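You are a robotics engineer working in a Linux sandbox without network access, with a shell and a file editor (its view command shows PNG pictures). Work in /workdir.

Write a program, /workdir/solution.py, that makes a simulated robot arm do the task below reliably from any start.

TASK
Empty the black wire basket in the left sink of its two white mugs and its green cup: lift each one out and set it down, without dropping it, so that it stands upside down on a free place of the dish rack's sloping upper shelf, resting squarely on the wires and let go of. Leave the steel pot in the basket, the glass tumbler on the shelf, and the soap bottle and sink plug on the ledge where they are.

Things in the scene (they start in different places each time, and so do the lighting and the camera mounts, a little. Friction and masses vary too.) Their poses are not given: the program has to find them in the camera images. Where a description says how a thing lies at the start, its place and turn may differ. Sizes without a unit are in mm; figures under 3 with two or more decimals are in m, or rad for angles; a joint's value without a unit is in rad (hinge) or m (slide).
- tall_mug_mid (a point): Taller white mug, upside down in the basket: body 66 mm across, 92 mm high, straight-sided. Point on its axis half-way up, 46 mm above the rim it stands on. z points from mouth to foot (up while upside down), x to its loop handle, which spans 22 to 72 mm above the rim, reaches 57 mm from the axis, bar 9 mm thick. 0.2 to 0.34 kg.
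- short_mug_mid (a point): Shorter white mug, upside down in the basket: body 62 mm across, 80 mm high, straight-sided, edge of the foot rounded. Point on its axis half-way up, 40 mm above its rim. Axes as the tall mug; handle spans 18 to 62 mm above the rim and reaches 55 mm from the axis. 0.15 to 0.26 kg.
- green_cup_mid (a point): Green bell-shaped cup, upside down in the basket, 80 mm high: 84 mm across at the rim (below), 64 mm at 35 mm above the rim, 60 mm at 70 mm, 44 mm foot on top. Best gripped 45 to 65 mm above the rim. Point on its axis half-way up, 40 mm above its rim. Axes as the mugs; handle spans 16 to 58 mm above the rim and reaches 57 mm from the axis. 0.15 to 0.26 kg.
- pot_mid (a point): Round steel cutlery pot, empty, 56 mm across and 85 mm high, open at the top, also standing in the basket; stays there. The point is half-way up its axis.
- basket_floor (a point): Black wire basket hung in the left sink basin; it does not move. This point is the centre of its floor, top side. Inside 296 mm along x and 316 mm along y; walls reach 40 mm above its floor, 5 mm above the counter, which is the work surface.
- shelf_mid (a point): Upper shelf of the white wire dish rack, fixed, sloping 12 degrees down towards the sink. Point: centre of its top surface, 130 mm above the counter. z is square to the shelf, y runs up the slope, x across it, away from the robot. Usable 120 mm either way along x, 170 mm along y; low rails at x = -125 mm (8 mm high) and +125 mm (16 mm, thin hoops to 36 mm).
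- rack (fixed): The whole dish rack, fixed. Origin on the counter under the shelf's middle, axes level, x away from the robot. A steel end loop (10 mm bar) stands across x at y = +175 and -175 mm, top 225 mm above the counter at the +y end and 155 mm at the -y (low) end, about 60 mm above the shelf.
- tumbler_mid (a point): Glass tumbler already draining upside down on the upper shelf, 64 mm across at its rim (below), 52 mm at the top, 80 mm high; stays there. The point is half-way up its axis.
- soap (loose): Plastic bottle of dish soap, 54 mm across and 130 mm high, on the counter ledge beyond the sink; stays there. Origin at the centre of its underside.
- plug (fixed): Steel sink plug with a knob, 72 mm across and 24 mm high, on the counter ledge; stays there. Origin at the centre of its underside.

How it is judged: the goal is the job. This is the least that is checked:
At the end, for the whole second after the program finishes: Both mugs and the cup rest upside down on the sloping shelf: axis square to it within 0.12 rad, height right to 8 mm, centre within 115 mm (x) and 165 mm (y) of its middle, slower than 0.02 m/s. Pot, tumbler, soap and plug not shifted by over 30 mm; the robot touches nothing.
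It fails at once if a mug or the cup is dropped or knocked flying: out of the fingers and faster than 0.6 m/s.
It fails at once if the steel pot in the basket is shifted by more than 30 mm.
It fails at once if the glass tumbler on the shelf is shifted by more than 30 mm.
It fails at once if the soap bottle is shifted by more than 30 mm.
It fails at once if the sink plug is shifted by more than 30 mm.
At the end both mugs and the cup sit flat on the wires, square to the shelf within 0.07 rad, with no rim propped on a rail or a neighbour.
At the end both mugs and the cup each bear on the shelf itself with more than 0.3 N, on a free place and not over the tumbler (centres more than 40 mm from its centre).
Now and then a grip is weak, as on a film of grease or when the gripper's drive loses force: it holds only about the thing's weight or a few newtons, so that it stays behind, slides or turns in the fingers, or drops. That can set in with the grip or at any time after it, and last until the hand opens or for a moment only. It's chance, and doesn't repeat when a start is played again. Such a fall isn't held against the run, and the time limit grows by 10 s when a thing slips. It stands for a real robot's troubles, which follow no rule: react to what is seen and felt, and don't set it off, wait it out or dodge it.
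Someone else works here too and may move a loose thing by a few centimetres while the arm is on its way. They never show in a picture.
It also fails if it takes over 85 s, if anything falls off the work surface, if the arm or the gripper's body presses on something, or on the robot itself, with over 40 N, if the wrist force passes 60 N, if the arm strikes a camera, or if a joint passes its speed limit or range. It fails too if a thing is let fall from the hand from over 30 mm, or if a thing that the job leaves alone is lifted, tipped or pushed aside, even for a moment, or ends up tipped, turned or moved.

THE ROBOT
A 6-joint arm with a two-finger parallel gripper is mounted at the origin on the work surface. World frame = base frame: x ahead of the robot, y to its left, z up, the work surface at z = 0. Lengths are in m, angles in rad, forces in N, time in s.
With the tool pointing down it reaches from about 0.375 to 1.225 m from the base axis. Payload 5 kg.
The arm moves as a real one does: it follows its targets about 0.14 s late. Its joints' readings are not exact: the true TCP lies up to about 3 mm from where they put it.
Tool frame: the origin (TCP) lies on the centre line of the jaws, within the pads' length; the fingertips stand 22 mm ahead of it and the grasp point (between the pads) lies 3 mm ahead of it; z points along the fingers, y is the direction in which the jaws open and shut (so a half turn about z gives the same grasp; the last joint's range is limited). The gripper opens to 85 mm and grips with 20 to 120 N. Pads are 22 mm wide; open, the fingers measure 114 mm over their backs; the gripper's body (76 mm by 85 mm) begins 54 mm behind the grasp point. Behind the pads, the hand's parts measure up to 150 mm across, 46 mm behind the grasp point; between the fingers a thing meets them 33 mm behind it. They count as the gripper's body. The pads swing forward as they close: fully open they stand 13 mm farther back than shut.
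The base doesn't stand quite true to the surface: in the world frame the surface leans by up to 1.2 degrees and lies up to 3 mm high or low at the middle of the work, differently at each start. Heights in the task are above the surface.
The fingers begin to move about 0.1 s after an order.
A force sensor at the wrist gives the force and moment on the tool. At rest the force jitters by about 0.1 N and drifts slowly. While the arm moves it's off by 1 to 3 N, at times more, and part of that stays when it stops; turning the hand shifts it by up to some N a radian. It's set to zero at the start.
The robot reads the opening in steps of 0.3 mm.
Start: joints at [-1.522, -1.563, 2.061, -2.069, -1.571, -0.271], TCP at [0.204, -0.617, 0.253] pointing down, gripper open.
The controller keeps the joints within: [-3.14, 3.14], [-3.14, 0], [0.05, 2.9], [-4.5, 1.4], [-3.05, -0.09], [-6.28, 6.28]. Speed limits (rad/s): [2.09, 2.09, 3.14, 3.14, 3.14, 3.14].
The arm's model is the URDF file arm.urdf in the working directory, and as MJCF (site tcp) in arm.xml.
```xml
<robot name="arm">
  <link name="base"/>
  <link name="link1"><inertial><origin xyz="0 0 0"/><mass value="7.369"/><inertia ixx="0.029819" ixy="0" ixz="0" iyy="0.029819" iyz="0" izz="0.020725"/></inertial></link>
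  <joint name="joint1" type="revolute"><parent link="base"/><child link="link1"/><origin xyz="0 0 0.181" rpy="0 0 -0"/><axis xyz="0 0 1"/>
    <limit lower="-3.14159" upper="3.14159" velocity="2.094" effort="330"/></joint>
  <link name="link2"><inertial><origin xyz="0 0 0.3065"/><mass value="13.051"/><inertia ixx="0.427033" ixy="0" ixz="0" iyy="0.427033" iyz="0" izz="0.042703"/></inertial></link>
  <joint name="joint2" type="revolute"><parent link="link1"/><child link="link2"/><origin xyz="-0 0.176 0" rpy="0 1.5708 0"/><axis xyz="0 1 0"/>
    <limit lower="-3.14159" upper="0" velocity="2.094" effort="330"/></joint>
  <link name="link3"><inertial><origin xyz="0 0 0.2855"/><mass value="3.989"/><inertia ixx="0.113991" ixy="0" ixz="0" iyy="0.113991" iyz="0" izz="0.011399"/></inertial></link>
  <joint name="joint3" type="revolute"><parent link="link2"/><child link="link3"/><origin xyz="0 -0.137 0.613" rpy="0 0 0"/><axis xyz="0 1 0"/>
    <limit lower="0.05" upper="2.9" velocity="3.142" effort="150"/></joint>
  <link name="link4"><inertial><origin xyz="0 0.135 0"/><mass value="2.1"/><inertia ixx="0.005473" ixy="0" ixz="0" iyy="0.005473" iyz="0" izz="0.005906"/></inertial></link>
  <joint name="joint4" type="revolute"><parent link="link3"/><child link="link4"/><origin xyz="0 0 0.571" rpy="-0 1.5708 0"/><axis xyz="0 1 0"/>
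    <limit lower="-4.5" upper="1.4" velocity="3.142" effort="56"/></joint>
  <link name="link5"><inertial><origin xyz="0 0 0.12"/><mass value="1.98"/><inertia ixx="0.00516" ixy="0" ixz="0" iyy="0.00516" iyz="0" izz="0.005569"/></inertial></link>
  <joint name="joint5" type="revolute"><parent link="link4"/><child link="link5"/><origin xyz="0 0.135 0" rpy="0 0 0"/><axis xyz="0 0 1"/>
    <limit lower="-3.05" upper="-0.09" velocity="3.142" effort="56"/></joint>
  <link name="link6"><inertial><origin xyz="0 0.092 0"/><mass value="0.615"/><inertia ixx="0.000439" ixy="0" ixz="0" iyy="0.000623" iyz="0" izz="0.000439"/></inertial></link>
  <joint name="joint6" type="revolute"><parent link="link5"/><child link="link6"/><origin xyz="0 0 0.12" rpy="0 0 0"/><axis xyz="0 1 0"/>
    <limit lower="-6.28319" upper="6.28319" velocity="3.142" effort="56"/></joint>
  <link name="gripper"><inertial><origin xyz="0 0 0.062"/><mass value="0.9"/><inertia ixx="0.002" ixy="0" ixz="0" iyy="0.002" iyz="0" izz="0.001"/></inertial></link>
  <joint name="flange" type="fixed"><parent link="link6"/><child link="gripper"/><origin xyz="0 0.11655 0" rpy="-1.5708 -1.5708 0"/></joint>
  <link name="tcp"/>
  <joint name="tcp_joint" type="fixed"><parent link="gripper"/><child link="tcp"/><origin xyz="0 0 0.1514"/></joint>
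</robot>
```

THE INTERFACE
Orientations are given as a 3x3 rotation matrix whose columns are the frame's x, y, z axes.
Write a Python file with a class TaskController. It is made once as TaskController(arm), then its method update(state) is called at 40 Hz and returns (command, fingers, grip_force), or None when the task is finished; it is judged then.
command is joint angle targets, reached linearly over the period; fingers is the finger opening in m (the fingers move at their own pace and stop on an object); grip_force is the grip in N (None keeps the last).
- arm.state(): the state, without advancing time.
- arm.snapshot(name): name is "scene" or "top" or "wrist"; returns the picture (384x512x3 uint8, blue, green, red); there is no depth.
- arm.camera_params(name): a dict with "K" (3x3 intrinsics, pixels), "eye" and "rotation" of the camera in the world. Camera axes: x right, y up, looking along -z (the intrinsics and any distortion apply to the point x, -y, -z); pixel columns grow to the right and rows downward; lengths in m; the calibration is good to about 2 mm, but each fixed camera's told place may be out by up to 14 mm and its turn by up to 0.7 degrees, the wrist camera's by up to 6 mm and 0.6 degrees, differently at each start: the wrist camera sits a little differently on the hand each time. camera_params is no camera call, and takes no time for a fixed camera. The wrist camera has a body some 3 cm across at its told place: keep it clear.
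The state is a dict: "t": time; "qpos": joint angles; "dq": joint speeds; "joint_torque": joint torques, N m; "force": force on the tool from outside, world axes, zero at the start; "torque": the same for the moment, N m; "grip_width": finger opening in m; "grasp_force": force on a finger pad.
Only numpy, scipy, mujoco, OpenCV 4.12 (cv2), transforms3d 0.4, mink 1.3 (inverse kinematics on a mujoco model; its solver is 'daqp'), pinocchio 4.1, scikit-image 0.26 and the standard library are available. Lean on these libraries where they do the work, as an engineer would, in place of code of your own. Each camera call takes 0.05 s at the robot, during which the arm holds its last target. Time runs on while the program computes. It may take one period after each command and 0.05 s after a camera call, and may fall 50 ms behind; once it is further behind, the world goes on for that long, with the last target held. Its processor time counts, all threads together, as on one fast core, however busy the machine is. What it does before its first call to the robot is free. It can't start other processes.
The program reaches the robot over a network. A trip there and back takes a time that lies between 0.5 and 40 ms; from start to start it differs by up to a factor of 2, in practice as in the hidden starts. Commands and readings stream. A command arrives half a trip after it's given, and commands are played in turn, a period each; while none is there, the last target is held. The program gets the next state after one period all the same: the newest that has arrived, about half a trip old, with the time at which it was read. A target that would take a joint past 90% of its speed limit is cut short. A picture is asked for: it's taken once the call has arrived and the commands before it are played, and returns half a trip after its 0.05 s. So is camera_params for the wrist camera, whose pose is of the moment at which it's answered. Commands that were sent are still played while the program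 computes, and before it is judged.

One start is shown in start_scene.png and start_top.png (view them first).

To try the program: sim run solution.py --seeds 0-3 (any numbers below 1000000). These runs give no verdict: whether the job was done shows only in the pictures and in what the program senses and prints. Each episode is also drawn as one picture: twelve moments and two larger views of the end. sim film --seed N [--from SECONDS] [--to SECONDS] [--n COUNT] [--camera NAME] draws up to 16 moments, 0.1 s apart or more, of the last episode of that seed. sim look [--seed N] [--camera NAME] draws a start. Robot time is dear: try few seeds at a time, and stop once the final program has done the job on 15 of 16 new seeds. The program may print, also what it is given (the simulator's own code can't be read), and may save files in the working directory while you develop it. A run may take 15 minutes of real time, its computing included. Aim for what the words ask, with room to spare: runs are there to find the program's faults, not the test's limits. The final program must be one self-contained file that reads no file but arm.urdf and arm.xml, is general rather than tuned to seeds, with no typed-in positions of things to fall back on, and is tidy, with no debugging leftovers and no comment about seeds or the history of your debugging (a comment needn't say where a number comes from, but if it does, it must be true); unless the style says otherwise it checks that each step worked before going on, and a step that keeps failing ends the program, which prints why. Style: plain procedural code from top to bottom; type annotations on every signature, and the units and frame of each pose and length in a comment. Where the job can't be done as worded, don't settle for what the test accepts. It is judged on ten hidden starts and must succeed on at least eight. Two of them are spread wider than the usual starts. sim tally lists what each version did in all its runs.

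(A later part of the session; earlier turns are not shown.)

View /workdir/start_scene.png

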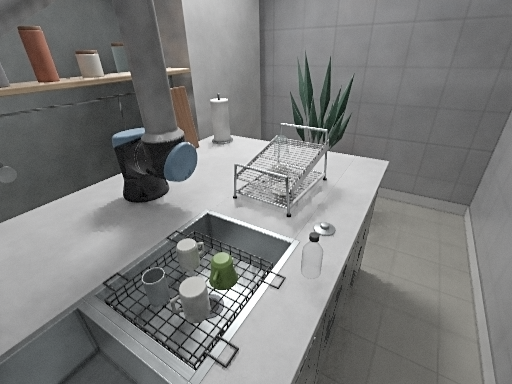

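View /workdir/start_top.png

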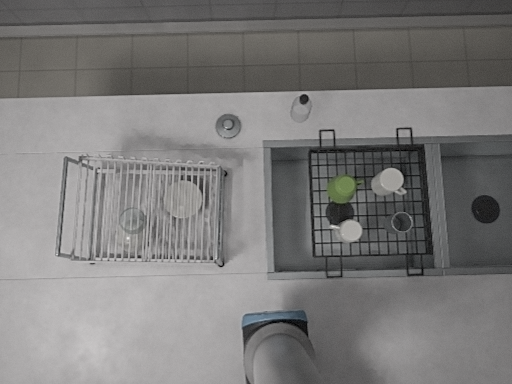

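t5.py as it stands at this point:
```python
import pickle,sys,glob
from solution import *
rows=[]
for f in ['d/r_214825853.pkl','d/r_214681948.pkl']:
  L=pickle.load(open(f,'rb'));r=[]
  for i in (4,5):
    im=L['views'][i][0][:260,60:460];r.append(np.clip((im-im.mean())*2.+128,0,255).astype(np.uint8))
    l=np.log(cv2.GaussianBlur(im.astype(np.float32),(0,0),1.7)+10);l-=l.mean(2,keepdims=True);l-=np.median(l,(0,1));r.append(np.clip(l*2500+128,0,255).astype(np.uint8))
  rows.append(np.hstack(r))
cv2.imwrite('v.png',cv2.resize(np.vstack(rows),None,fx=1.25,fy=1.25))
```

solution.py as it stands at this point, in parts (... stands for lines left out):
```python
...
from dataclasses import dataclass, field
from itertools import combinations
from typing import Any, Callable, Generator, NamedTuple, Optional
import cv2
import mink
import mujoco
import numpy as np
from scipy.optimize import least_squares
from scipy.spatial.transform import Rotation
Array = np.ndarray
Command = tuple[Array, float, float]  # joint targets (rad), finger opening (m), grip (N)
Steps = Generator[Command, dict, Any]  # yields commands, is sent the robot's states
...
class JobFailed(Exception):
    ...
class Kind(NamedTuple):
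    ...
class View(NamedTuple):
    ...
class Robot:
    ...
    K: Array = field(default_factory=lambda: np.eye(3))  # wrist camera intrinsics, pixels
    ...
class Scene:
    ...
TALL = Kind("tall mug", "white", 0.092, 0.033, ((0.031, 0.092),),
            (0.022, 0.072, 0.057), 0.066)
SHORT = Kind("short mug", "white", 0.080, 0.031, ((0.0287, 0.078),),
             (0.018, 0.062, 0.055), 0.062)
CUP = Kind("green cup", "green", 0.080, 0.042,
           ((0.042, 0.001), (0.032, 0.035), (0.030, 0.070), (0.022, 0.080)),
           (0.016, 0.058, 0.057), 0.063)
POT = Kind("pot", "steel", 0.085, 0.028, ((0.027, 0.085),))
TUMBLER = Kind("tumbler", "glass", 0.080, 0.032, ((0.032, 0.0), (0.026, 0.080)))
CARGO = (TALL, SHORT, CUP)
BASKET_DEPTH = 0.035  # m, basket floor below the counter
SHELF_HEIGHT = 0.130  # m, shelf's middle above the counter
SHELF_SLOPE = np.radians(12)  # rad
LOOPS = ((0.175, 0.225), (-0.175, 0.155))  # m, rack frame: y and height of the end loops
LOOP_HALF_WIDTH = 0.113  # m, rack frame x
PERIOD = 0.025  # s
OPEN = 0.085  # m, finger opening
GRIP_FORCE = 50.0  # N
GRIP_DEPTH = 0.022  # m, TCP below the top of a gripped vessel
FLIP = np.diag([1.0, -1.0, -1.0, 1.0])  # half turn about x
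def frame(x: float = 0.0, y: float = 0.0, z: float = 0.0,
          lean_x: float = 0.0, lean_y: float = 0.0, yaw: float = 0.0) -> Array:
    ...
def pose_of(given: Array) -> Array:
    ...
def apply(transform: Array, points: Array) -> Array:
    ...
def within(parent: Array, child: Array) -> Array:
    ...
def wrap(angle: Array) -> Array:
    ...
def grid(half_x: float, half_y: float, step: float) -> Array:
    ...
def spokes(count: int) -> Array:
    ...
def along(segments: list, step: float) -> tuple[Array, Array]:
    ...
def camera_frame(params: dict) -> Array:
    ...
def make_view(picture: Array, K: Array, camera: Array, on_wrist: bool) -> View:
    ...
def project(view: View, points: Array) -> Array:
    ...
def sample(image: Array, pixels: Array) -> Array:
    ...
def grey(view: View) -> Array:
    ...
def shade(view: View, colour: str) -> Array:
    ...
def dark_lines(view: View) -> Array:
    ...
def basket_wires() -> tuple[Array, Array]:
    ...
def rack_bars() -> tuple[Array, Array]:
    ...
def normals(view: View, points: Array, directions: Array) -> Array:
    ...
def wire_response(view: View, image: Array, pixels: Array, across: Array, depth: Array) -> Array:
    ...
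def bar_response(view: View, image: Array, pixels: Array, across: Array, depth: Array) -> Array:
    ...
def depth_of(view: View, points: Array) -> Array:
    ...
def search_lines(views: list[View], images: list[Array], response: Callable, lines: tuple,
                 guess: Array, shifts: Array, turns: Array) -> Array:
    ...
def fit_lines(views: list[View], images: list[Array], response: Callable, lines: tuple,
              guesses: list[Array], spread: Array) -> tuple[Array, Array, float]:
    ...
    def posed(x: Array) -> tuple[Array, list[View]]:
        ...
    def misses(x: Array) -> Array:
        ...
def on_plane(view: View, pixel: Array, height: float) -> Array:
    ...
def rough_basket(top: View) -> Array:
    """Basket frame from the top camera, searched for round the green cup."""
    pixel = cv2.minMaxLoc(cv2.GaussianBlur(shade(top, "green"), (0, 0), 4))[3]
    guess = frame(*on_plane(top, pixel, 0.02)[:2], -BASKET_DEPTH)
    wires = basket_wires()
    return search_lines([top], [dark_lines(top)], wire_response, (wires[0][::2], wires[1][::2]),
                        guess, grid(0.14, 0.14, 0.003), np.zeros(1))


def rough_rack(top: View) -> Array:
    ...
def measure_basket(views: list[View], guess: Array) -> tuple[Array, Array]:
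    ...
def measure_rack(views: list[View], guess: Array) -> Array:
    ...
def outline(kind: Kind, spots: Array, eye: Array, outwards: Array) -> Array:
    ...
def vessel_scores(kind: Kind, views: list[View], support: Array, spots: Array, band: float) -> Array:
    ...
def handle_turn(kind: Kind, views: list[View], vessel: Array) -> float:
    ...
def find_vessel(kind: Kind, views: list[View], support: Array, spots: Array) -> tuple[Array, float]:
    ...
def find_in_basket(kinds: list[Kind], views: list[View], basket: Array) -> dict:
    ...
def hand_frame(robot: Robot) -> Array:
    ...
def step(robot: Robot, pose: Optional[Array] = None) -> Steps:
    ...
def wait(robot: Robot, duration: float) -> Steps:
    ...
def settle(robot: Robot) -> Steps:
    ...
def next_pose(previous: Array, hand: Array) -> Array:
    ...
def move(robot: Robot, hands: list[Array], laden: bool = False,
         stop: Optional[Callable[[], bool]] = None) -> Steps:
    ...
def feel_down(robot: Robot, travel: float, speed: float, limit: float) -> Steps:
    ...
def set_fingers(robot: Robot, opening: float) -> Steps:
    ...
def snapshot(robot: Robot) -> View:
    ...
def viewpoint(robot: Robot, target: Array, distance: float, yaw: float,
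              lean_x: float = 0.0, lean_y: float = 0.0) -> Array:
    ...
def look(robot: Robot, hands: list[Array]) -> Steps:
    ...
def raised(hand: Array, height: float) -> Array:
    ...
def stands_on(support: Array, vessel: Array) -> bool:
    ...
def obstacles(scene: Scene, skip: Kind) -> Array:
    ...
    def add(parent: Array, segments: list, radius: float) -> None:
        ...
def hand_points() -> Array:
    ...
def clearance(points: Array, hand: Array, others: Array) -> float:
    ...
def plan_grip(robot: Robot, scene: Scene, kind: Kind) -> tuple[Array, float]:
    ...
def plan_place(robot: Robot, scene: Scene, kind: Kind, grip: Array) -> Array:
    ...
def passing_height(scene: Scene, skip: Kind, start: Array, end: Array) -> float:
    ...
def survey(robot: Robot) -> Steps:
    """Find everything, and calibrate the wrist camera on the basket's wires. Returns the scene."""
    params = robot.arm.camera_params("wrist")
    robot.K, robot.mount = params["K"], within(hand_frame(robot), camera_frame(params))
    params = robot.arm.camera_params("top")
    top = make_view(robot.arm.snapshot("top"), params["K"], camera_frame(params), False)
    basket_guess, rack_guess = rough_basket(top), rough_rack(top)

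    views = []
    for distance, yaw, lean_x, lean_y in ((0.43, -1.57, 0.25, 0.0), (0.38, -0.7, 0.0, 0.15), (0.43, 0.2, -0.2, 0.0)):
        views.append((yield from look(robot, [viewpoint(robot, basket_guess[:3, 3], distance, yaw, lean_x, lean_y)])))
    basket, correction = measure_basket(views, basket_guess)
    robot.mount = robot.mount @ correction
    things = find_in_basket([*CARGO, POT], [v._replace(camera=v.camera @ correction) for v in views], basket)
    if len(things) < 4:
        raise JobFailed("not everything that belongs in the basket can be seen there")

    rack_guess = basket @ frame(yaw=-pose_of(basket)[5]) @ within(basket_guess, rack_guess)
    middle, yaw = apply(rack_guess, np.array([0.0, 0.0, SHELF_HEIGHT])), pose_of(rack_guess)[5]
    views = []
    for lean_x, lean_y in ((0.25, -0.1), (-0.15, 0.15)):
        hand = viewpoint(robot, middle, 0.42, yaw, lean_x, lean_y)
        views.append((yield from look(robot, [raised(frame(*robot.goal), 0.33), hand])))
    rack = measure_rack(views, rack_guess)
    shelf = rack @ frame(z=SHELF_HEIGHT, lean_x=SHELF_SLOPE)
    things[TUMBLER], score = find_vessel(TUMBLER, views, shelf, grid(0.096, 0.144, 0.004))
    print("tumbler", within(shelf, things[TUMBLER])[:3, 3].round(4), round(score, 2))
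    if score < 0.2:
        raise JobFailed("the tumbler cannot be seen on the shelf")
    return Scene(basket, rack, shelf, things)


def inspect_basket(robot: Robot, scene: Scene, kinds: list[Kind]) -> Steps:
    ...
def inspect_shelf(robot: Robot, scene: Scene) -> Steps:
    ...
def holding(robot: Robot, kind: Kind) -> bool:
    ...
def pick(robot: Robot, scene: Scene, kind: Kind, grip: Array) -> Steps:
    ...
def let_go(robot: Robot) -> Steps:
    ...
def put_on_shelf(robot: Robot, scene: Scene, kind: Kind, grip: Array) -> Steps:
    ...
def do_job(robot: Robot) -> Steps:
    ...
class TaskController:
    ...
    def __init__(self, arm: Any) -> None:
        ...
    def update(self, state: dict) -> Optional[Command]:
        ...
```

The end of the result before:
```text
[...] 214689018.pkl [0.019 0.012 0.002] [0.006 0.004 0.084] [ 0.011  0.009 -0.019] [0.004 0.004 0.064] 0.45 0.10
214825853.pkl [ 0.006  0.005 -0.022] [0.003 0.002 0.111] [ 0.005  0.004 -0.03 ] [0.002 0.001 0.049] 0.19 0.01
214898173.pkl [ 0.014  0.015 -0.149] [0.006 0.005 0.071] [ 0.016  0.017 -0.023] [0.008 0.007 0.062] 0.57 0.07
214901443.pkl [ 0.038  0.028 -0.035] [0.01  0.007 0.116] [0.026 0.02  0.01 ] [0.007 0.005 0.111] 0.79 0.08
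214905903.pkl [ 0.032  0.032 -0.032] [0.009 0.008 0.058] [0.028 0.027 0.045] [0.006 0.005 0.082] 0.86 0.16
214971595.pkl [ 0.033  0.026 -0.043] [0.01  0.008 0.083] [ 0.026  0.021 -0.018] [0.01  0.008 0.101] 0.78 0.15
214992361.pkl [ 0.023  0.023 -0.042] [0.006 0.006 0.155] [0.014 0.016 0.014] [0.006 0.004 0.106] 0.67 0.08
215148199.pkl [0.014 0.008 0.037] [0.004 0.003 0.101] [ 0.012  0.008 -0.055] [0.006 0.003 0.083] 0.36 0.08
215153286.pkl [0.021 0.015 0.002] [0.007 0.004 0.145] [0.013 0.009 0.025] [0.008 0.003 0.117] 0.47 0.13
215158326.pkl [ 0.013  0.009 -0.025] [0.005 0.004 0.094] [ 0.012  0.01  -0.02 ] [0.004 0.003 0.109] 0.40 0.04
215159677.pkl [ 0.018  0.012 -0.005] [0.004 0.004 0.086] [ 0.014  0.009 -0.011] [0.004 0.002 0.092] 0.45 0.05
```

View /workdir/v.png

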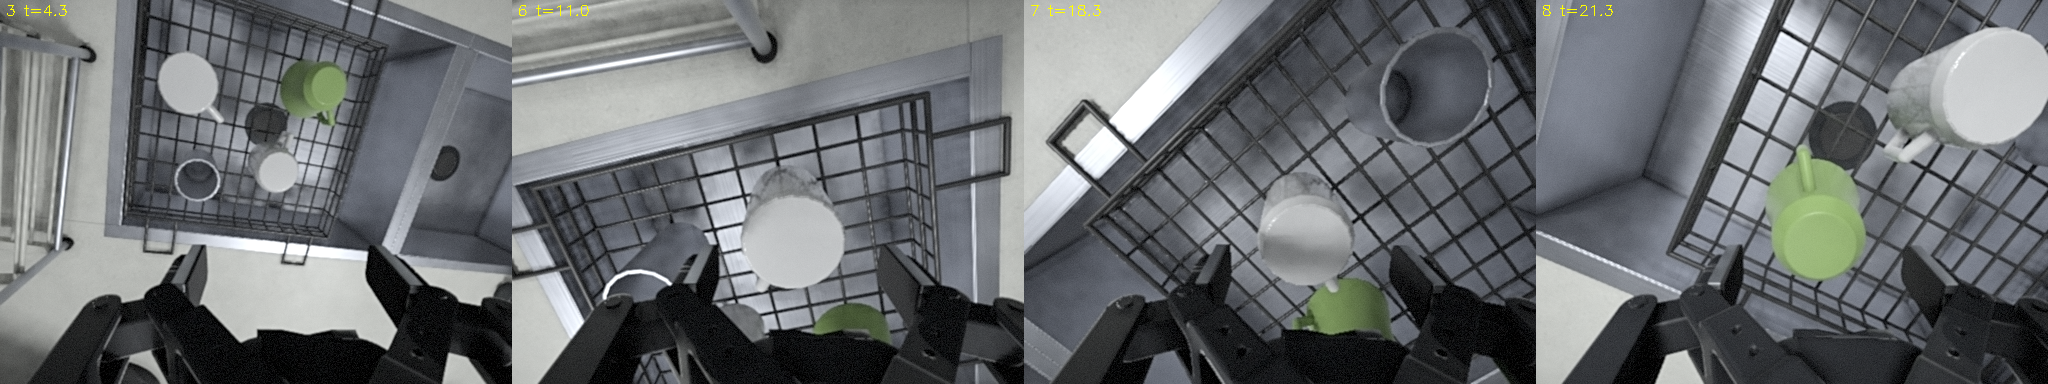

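```bash
cd /workdir; cat > t7.py <<'E'
import pickle,sys,glob
from solution import *
np.set_printoptions(suppress=True,precision=2,linewidth=170)
def sc(V,sh,sp,mode,band):
    o=spokes(48);tot=0
    for v in V:
        e=outline(TUMBLER,sp,within(sh,v.camera)[:3,3],o)
        if mode=='c':
            im=shade(v,'glass');d=(sample(im,project(v,apply(sh,e-band*o)))-sample(im,project(v,apply(sh,e+band*o)))).min(-1)
            tot=tot+np.tanh(d/.005).mean(1)
        else:
            s=np.sign(o[:,:1])*[1,0,0];w=np.abs(o[:,0]);g=grey(v)
            d=sample(g,project(v,apply(sh,e+band*s)))-sample(g,project(v,apply(sh,e-band*s)))
            if mode=='l': tot=tot+(np.tanh(d/.02)*w).sum(1)/w.sum()
            else: tot=tot+(np.tanh(np.abs(d)/.04)*w).sum(1)/w.sum()
    return tot/len(V)
for f in sorted(glob.glob('d/r_*')):
    L=pickle.load(open(f,'rb'))
    V=[make_view(*v[:4]) for v in L['views'][4:6]]
    if 'scene' in L: sh=L['scene'][2];T=L['scene'][3]['tumbler']
    else: sh=frame(0.4011,0.3432,0.0085,0.0212,-0.0013,0.0768)@frame(z=.13,lean_x=SHELF_SLOPE);T=sh@frame(.0252,-.1009)
    sp=grid(.08,.135,.002);d=np.linalg.norm(sp-within(sh,T)[:3,3],axis=1)
    S=[sc(V,sh,sp,*m) for m in (('c',.004),('l',.002),('l',.003),('a',.002))];S.append((S[0]+S[2])/2)
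    print(f[-13:],within(sh,T)[:2,3],*[f"{s[d<.008].max():.2f}/{s[d>.025].max():.2f}  " for s in S])
E
python t7.py
```

```text
214681948.pkl [ 0.02 -0.03] 0.92/0.10   0.40/0.39   0.42/0.49   0.72/0.73   0.66/0.18  
214689018.pkl [ 0.   -0.08] 0.89/0.17   0.48/0.43   0.49/0.47   0.63/0.74   0.69/0.17  
214825853.pkl [ 0.03 -0.1 ] 0.56/0.05   0.45/0.38   0.48/0.42   0.64/0.68   0.52/0.16  
214898173.pkl [-0.03  0.07] 0.96/0.15   0.71/0.43   0.71/0.51   0.78/0.68   0.84/0.27  
214901443.pkl [-0.01 -0.09] 0.99/0.20   0.32/0.49   0.30/0.49   0.75/0.75   0.65/0.19  
214905903.pkl [0.   0.03] 1.00/0.39   0.27/0.43   0.26/0.46   0.64/0.69   0.59/0.32  
214971595.pkl [ 0.01 -0.04] 0.99/0.33   0.47/0.57   0.45/0.60   0.77/0.74   0.71/0.31  
214992361.pkl [-0.   -0.06] 0.95/0.14   0.57/0.51   0.52/0.56   0.73/0.76   0.74/0.20  
215148199.pkl [-0.02  0.  ] 0.80/0.23   0.37/0.48   0.35/0.51   0.65/0.77   0.51/0.23  
215153286.pkl [-0.04 -0.05] 0.85/0.32   0.53/0.45   0.55/0.49   0.78/0.76   0.68/0.31  
215158326.pkl [-0.02  0.02] 0.85/0.20   0.57/0.42   0.58/0.48   0.78/0.65   0.72/0.17  
215159677.pkl [-0.   -0.05] 0.91/0.14   0.44/0.48   0.45/0.51   0.73/0.76   0.67/0.20
```

```bash
cd /workdir; for s in $(seq 30 69); do sim look --seed $s --camera top; done | tail -1; cat > t8.py <<'E'
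import pickle,sys,glob,re
from solution import *
exec(open('t7.py').read().split('for f in sorted')[0])
L=pickle.load(open('d/r_214681948.pkl','rb'));_,K,C,_,_=L['views'][0]
Cs=[pickle.load(open(f,'rb'))['views'][0][2] for f in glob.glob('d/r_*')]
C=np.eye(4);C[:3,3]=np.mean([c[:3,3] for c in Cs],0);C[:3,:3]=Rotation.from_matrix([c[:3,:3] for c in Cs]).mean().as_matrix()
I=[]
for f in sorted(glob.glob('pics/look_*'),key=lambda s:int(re.findall(r'\d+',s)[0])):
    im=cv2.imread(f);v=make_view(im,K,C,False);b=rough_basket(v);r=rough_rack(v);sh=r@frame(z=.13,lean_x=SHELF_SLOPE)
    sp=grid(.09,.14,.004);s=sc([v],sh,sp,'c',.006);p=sp[s.argmax()];far=np.linalg.norm(sp-p,axis=1)>.03
    for P in (apply(b,basket_wires()[0][-140::3]),apply(r,rack_bars()[0][::2]),apply(sh,p+.036*spokes(10))):
        for u in project(v,P): cv2.circle(im,tuple(np.round(u).astype(int)),1,(0,0,255),-1)
    im=cv2.resize(im[70:310,30:480],None,fx=.74,fy=.74,interpolation=cv2.INTER_AREA);cv2.putText(im,f"{len(I)+10} {s.max():.2f}/{s[far].max():.2f}",(2,14),0,.5,(0,255,255));I.append(im)
cv2.imwrite('v.png',np.vstack([np.hstack(I[i:i+6]) for i in range(0,60,6)]))
E
python t8.py
```

View /workdir/v.png

```text
picture: /workdir/pics/look_64.png
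```

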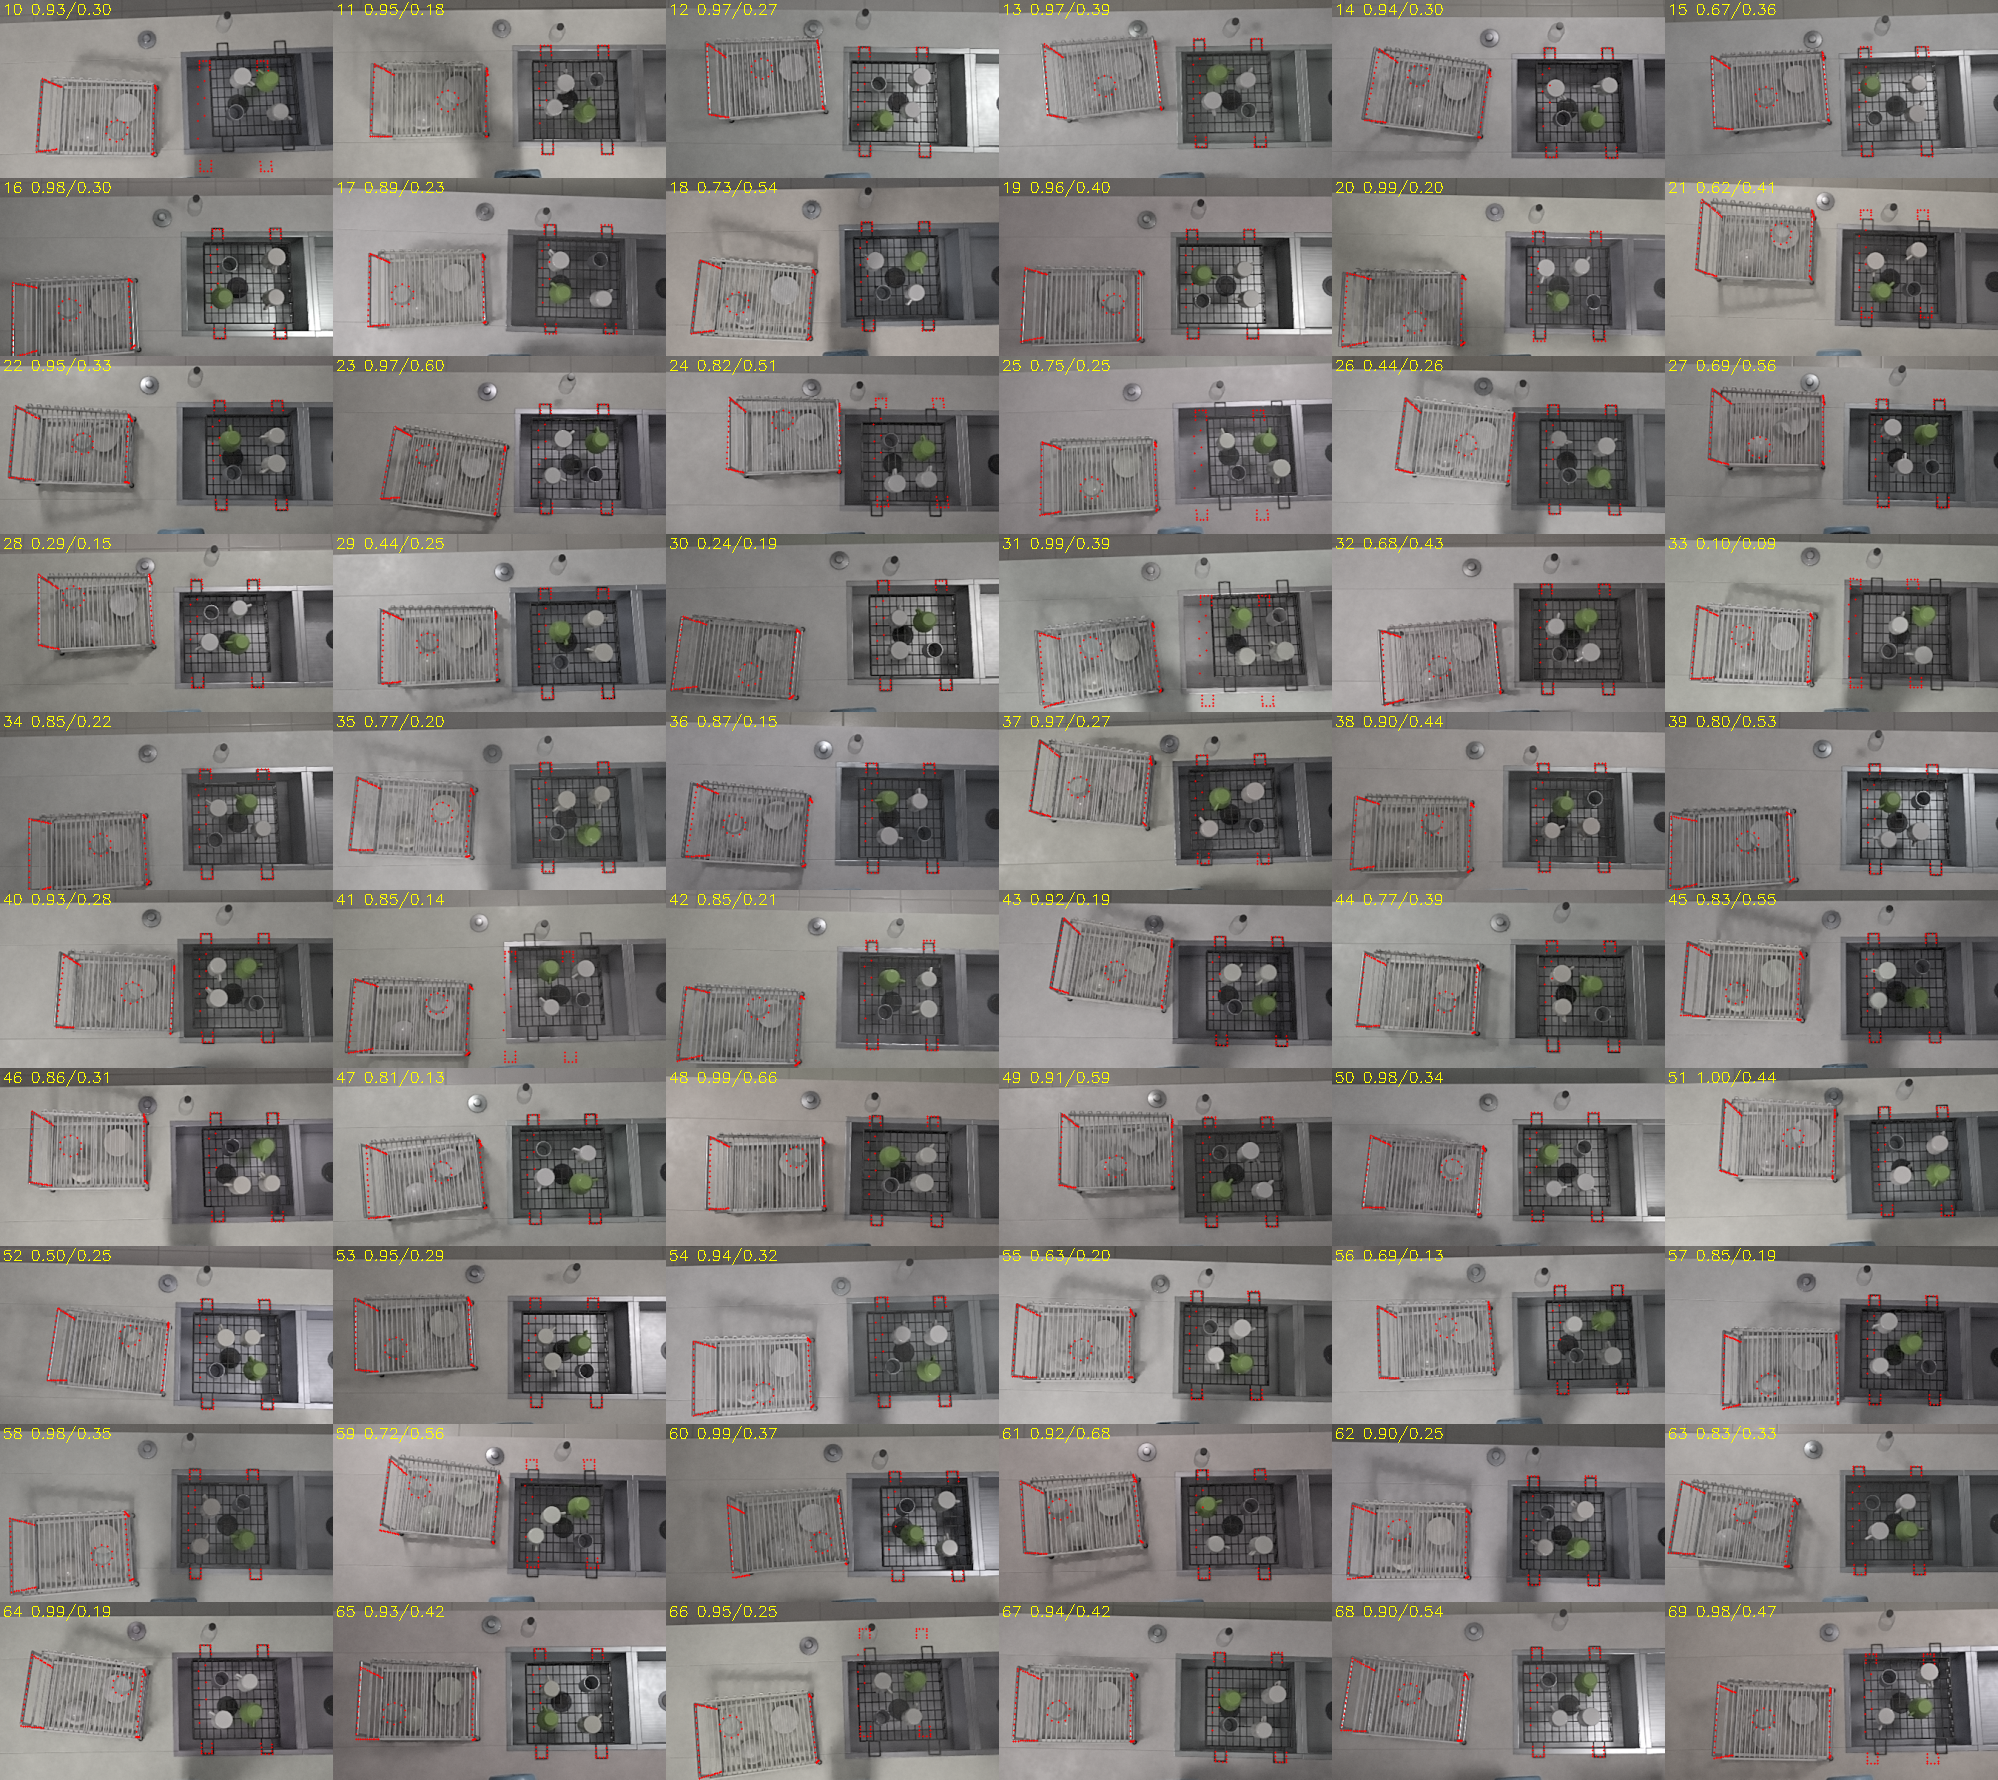

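```bash
cd /workdir; python - <<'E'
s=open('solution.py').read()
s=s.replace('''    return search_lines([top], [dark_lines(top)], wire_response, (wires[0][::2], wires[1][::2]),
                        guess, grid(0.14, 0.14, 0.003), np.zeros(1))''','''    return search_lines([top], [dark_lines(top)], wire_response, (wires[0][::2], wires[1][::2]),
                        guess, grid(0.135, 0.135, 0.003), np.arange(-0.06, 0.061, 0.02))''')
s=s.replace("    rack_guess = basket @ frame(yaw=-pose_of(basket)[5]) @ within(basket_guess, rack_guess)","    rack_guess = basket @ within(basket_guess, rack_guess)")
open('solution.py','w').write(s)
E
cat > inject1.py <<'E'

def do_job(robot):
    scene=yield from survey(robot)
    for lx,ly in ((-.55,0),(0.,-.5),(.7,0)):
        yield from look(robot,[viewpoint(robot,scene.shelf[:3,3]+[0,0,.03],.42,pose_of(scene.rack)[5],lx,ly)])
E
sed 's/if score < 0.2:/if score < -1:/' solution.py | cat - inject1.py suffix.py > dev_t.py; for s in 27-28 30 33; do sim run dev_t.py --seeds $s | grep -E 'seed.*ran|tumb|pkl|rack|basket'; done; python t8.py
```

View /workdir/v.png

```text
seed 27: ran (14.19 s, 1.12 s of it while the program computed)
    basket [ 0.5297 -0.2378 -0.0365  0.0168 -0.0128 -0.0016] [-0.0046  0.0007 -0.0031 -0.0048 -0.0032 -0.0037] 0.6787817387450136
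    rack [ 0.5824  0.2783  0.0098  0.0182 -0.0125  0.0211] [0.0016 0.0009 0.0019 0.0015 0.0003 0.0077] 0.45955882352941174
    tumbler [-0.0055 -0.0345  0.    ] 0.33
    /workdir/d/r_215450720.pkl
seed 28: ran (14.07 s, 1.06 s of it while the program computed)
    basket [ 0.5354 -0.175  -0.0325 -0.0011 -0.0122 -0.0008] [ 0.0009  0.002  -0.0023 -0.0103  0.0009 -0.0052] 0.6854206807964034
    rack [ 0.5973  0.2814  0.0054 -0.0011 -0.0115  0.0598] [ 0.0006 -0.0006  0.0026  0.      0.0007  0.0056] 0.47794117647058826
    tumbler [0.0475 0.0879 0.    ] 0.14
    /workdir/d/r_215450639.pkl
seed 30: ran (14.24 s, 1.09 s of it while the program computed)
    basket [ 0.5114 -0.2257 -0.0327 -0.0079 -0.0153 -0.0047] [-0.002  -0.0035 -0.0051 -0.0101  0.007   0.0009] 0.6854508196721312
    rack [ 0.4198  0.3743 -0.001  -0.0042 -0.0155 -0.1008] [-0.0002  0.0007  0.0029  0.0038  0.0002 -0.0062] 0.5441176470588235
    tumbler [-0.0373 -0.0245  0.    ] 0.11
    /workdir/d/r_215479283.pkl
seed 33: ran (14.19 s, 1.11 s of it while the program computed)
    basket [ 0.5186 -0.2107 -0.0331  0.0013  0.0149 -0.0135] [-0.0025  0.0049 -0.0011 -0.0064  0.0048 -0.0003] 0.6694603499568152
    rack [ 0.4488  0.3068  0.0035  0.0025  0.0154 -0.0306] [ 0.0004 -0.     -0.0001  0.0012  0.0005 -0.0021] 0.4897196261682243
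    tumbler [ 0.0392  0.0576 -0.    ] 0.01
    /workdir/d/r_215508653.pkl
```

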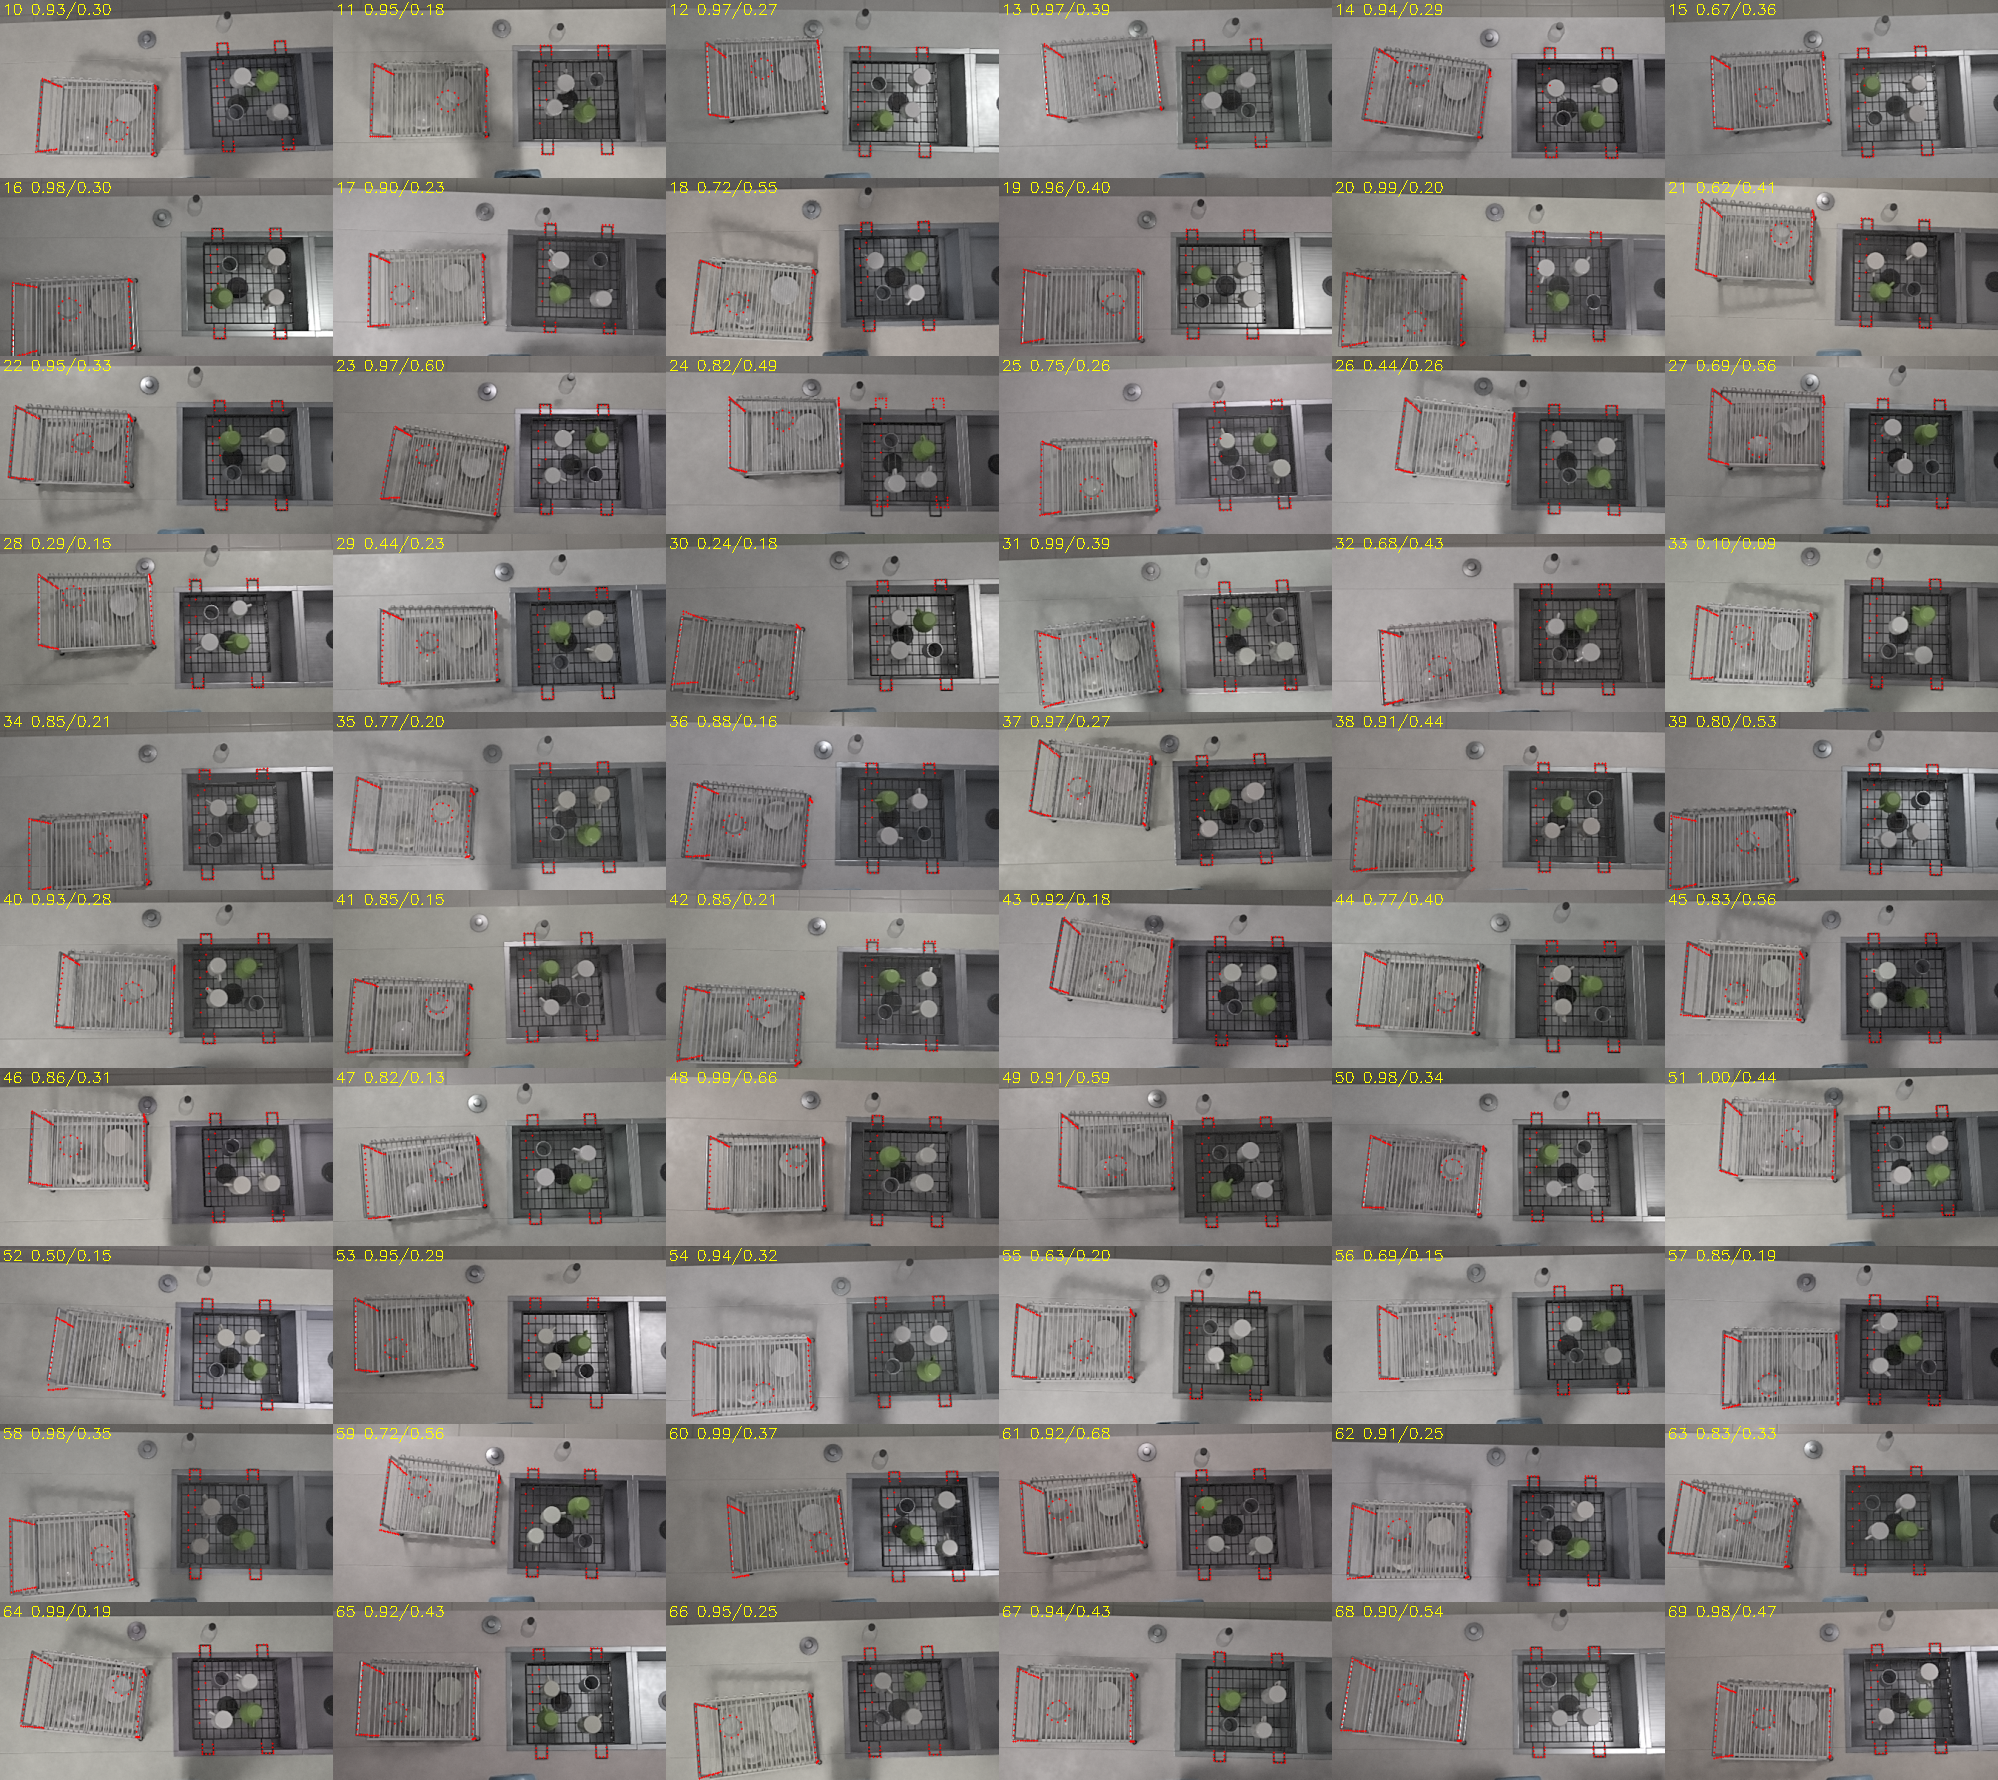

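```bash
cd /workdir; cat > t5.py <<'E'
import pickle,sys,glob
from solution import *
rows=[]
for f in ['215450639','215479283','215508653']:
  L=pickle.load(open(f'd/r_{f}.pkl','rb'));r=[];r2=[]
  for i in (4,5,6,7,8):
    im=L['views'][i][0][:250,60:460];r.append(np.clip((im-im.mean())*2.5+128,0,255).astype(np.uint8))
    l=np.log(cv2.GaussianBlur(im.astype(np.float32),(0,0),1.7)+10);l-=l.mean(2,keepdims=True);l-=np.median(l[80:180,120:280],(0,1));r2.append(np.clip(l*8000+128,0,255).astype(np.uint8))
  rows+=[np.hstack(r),np.hstack(r2)]
cv2.imwrite('v.png',np.vstack(rows))
E
python t5.py
```

View /workdir/v.png

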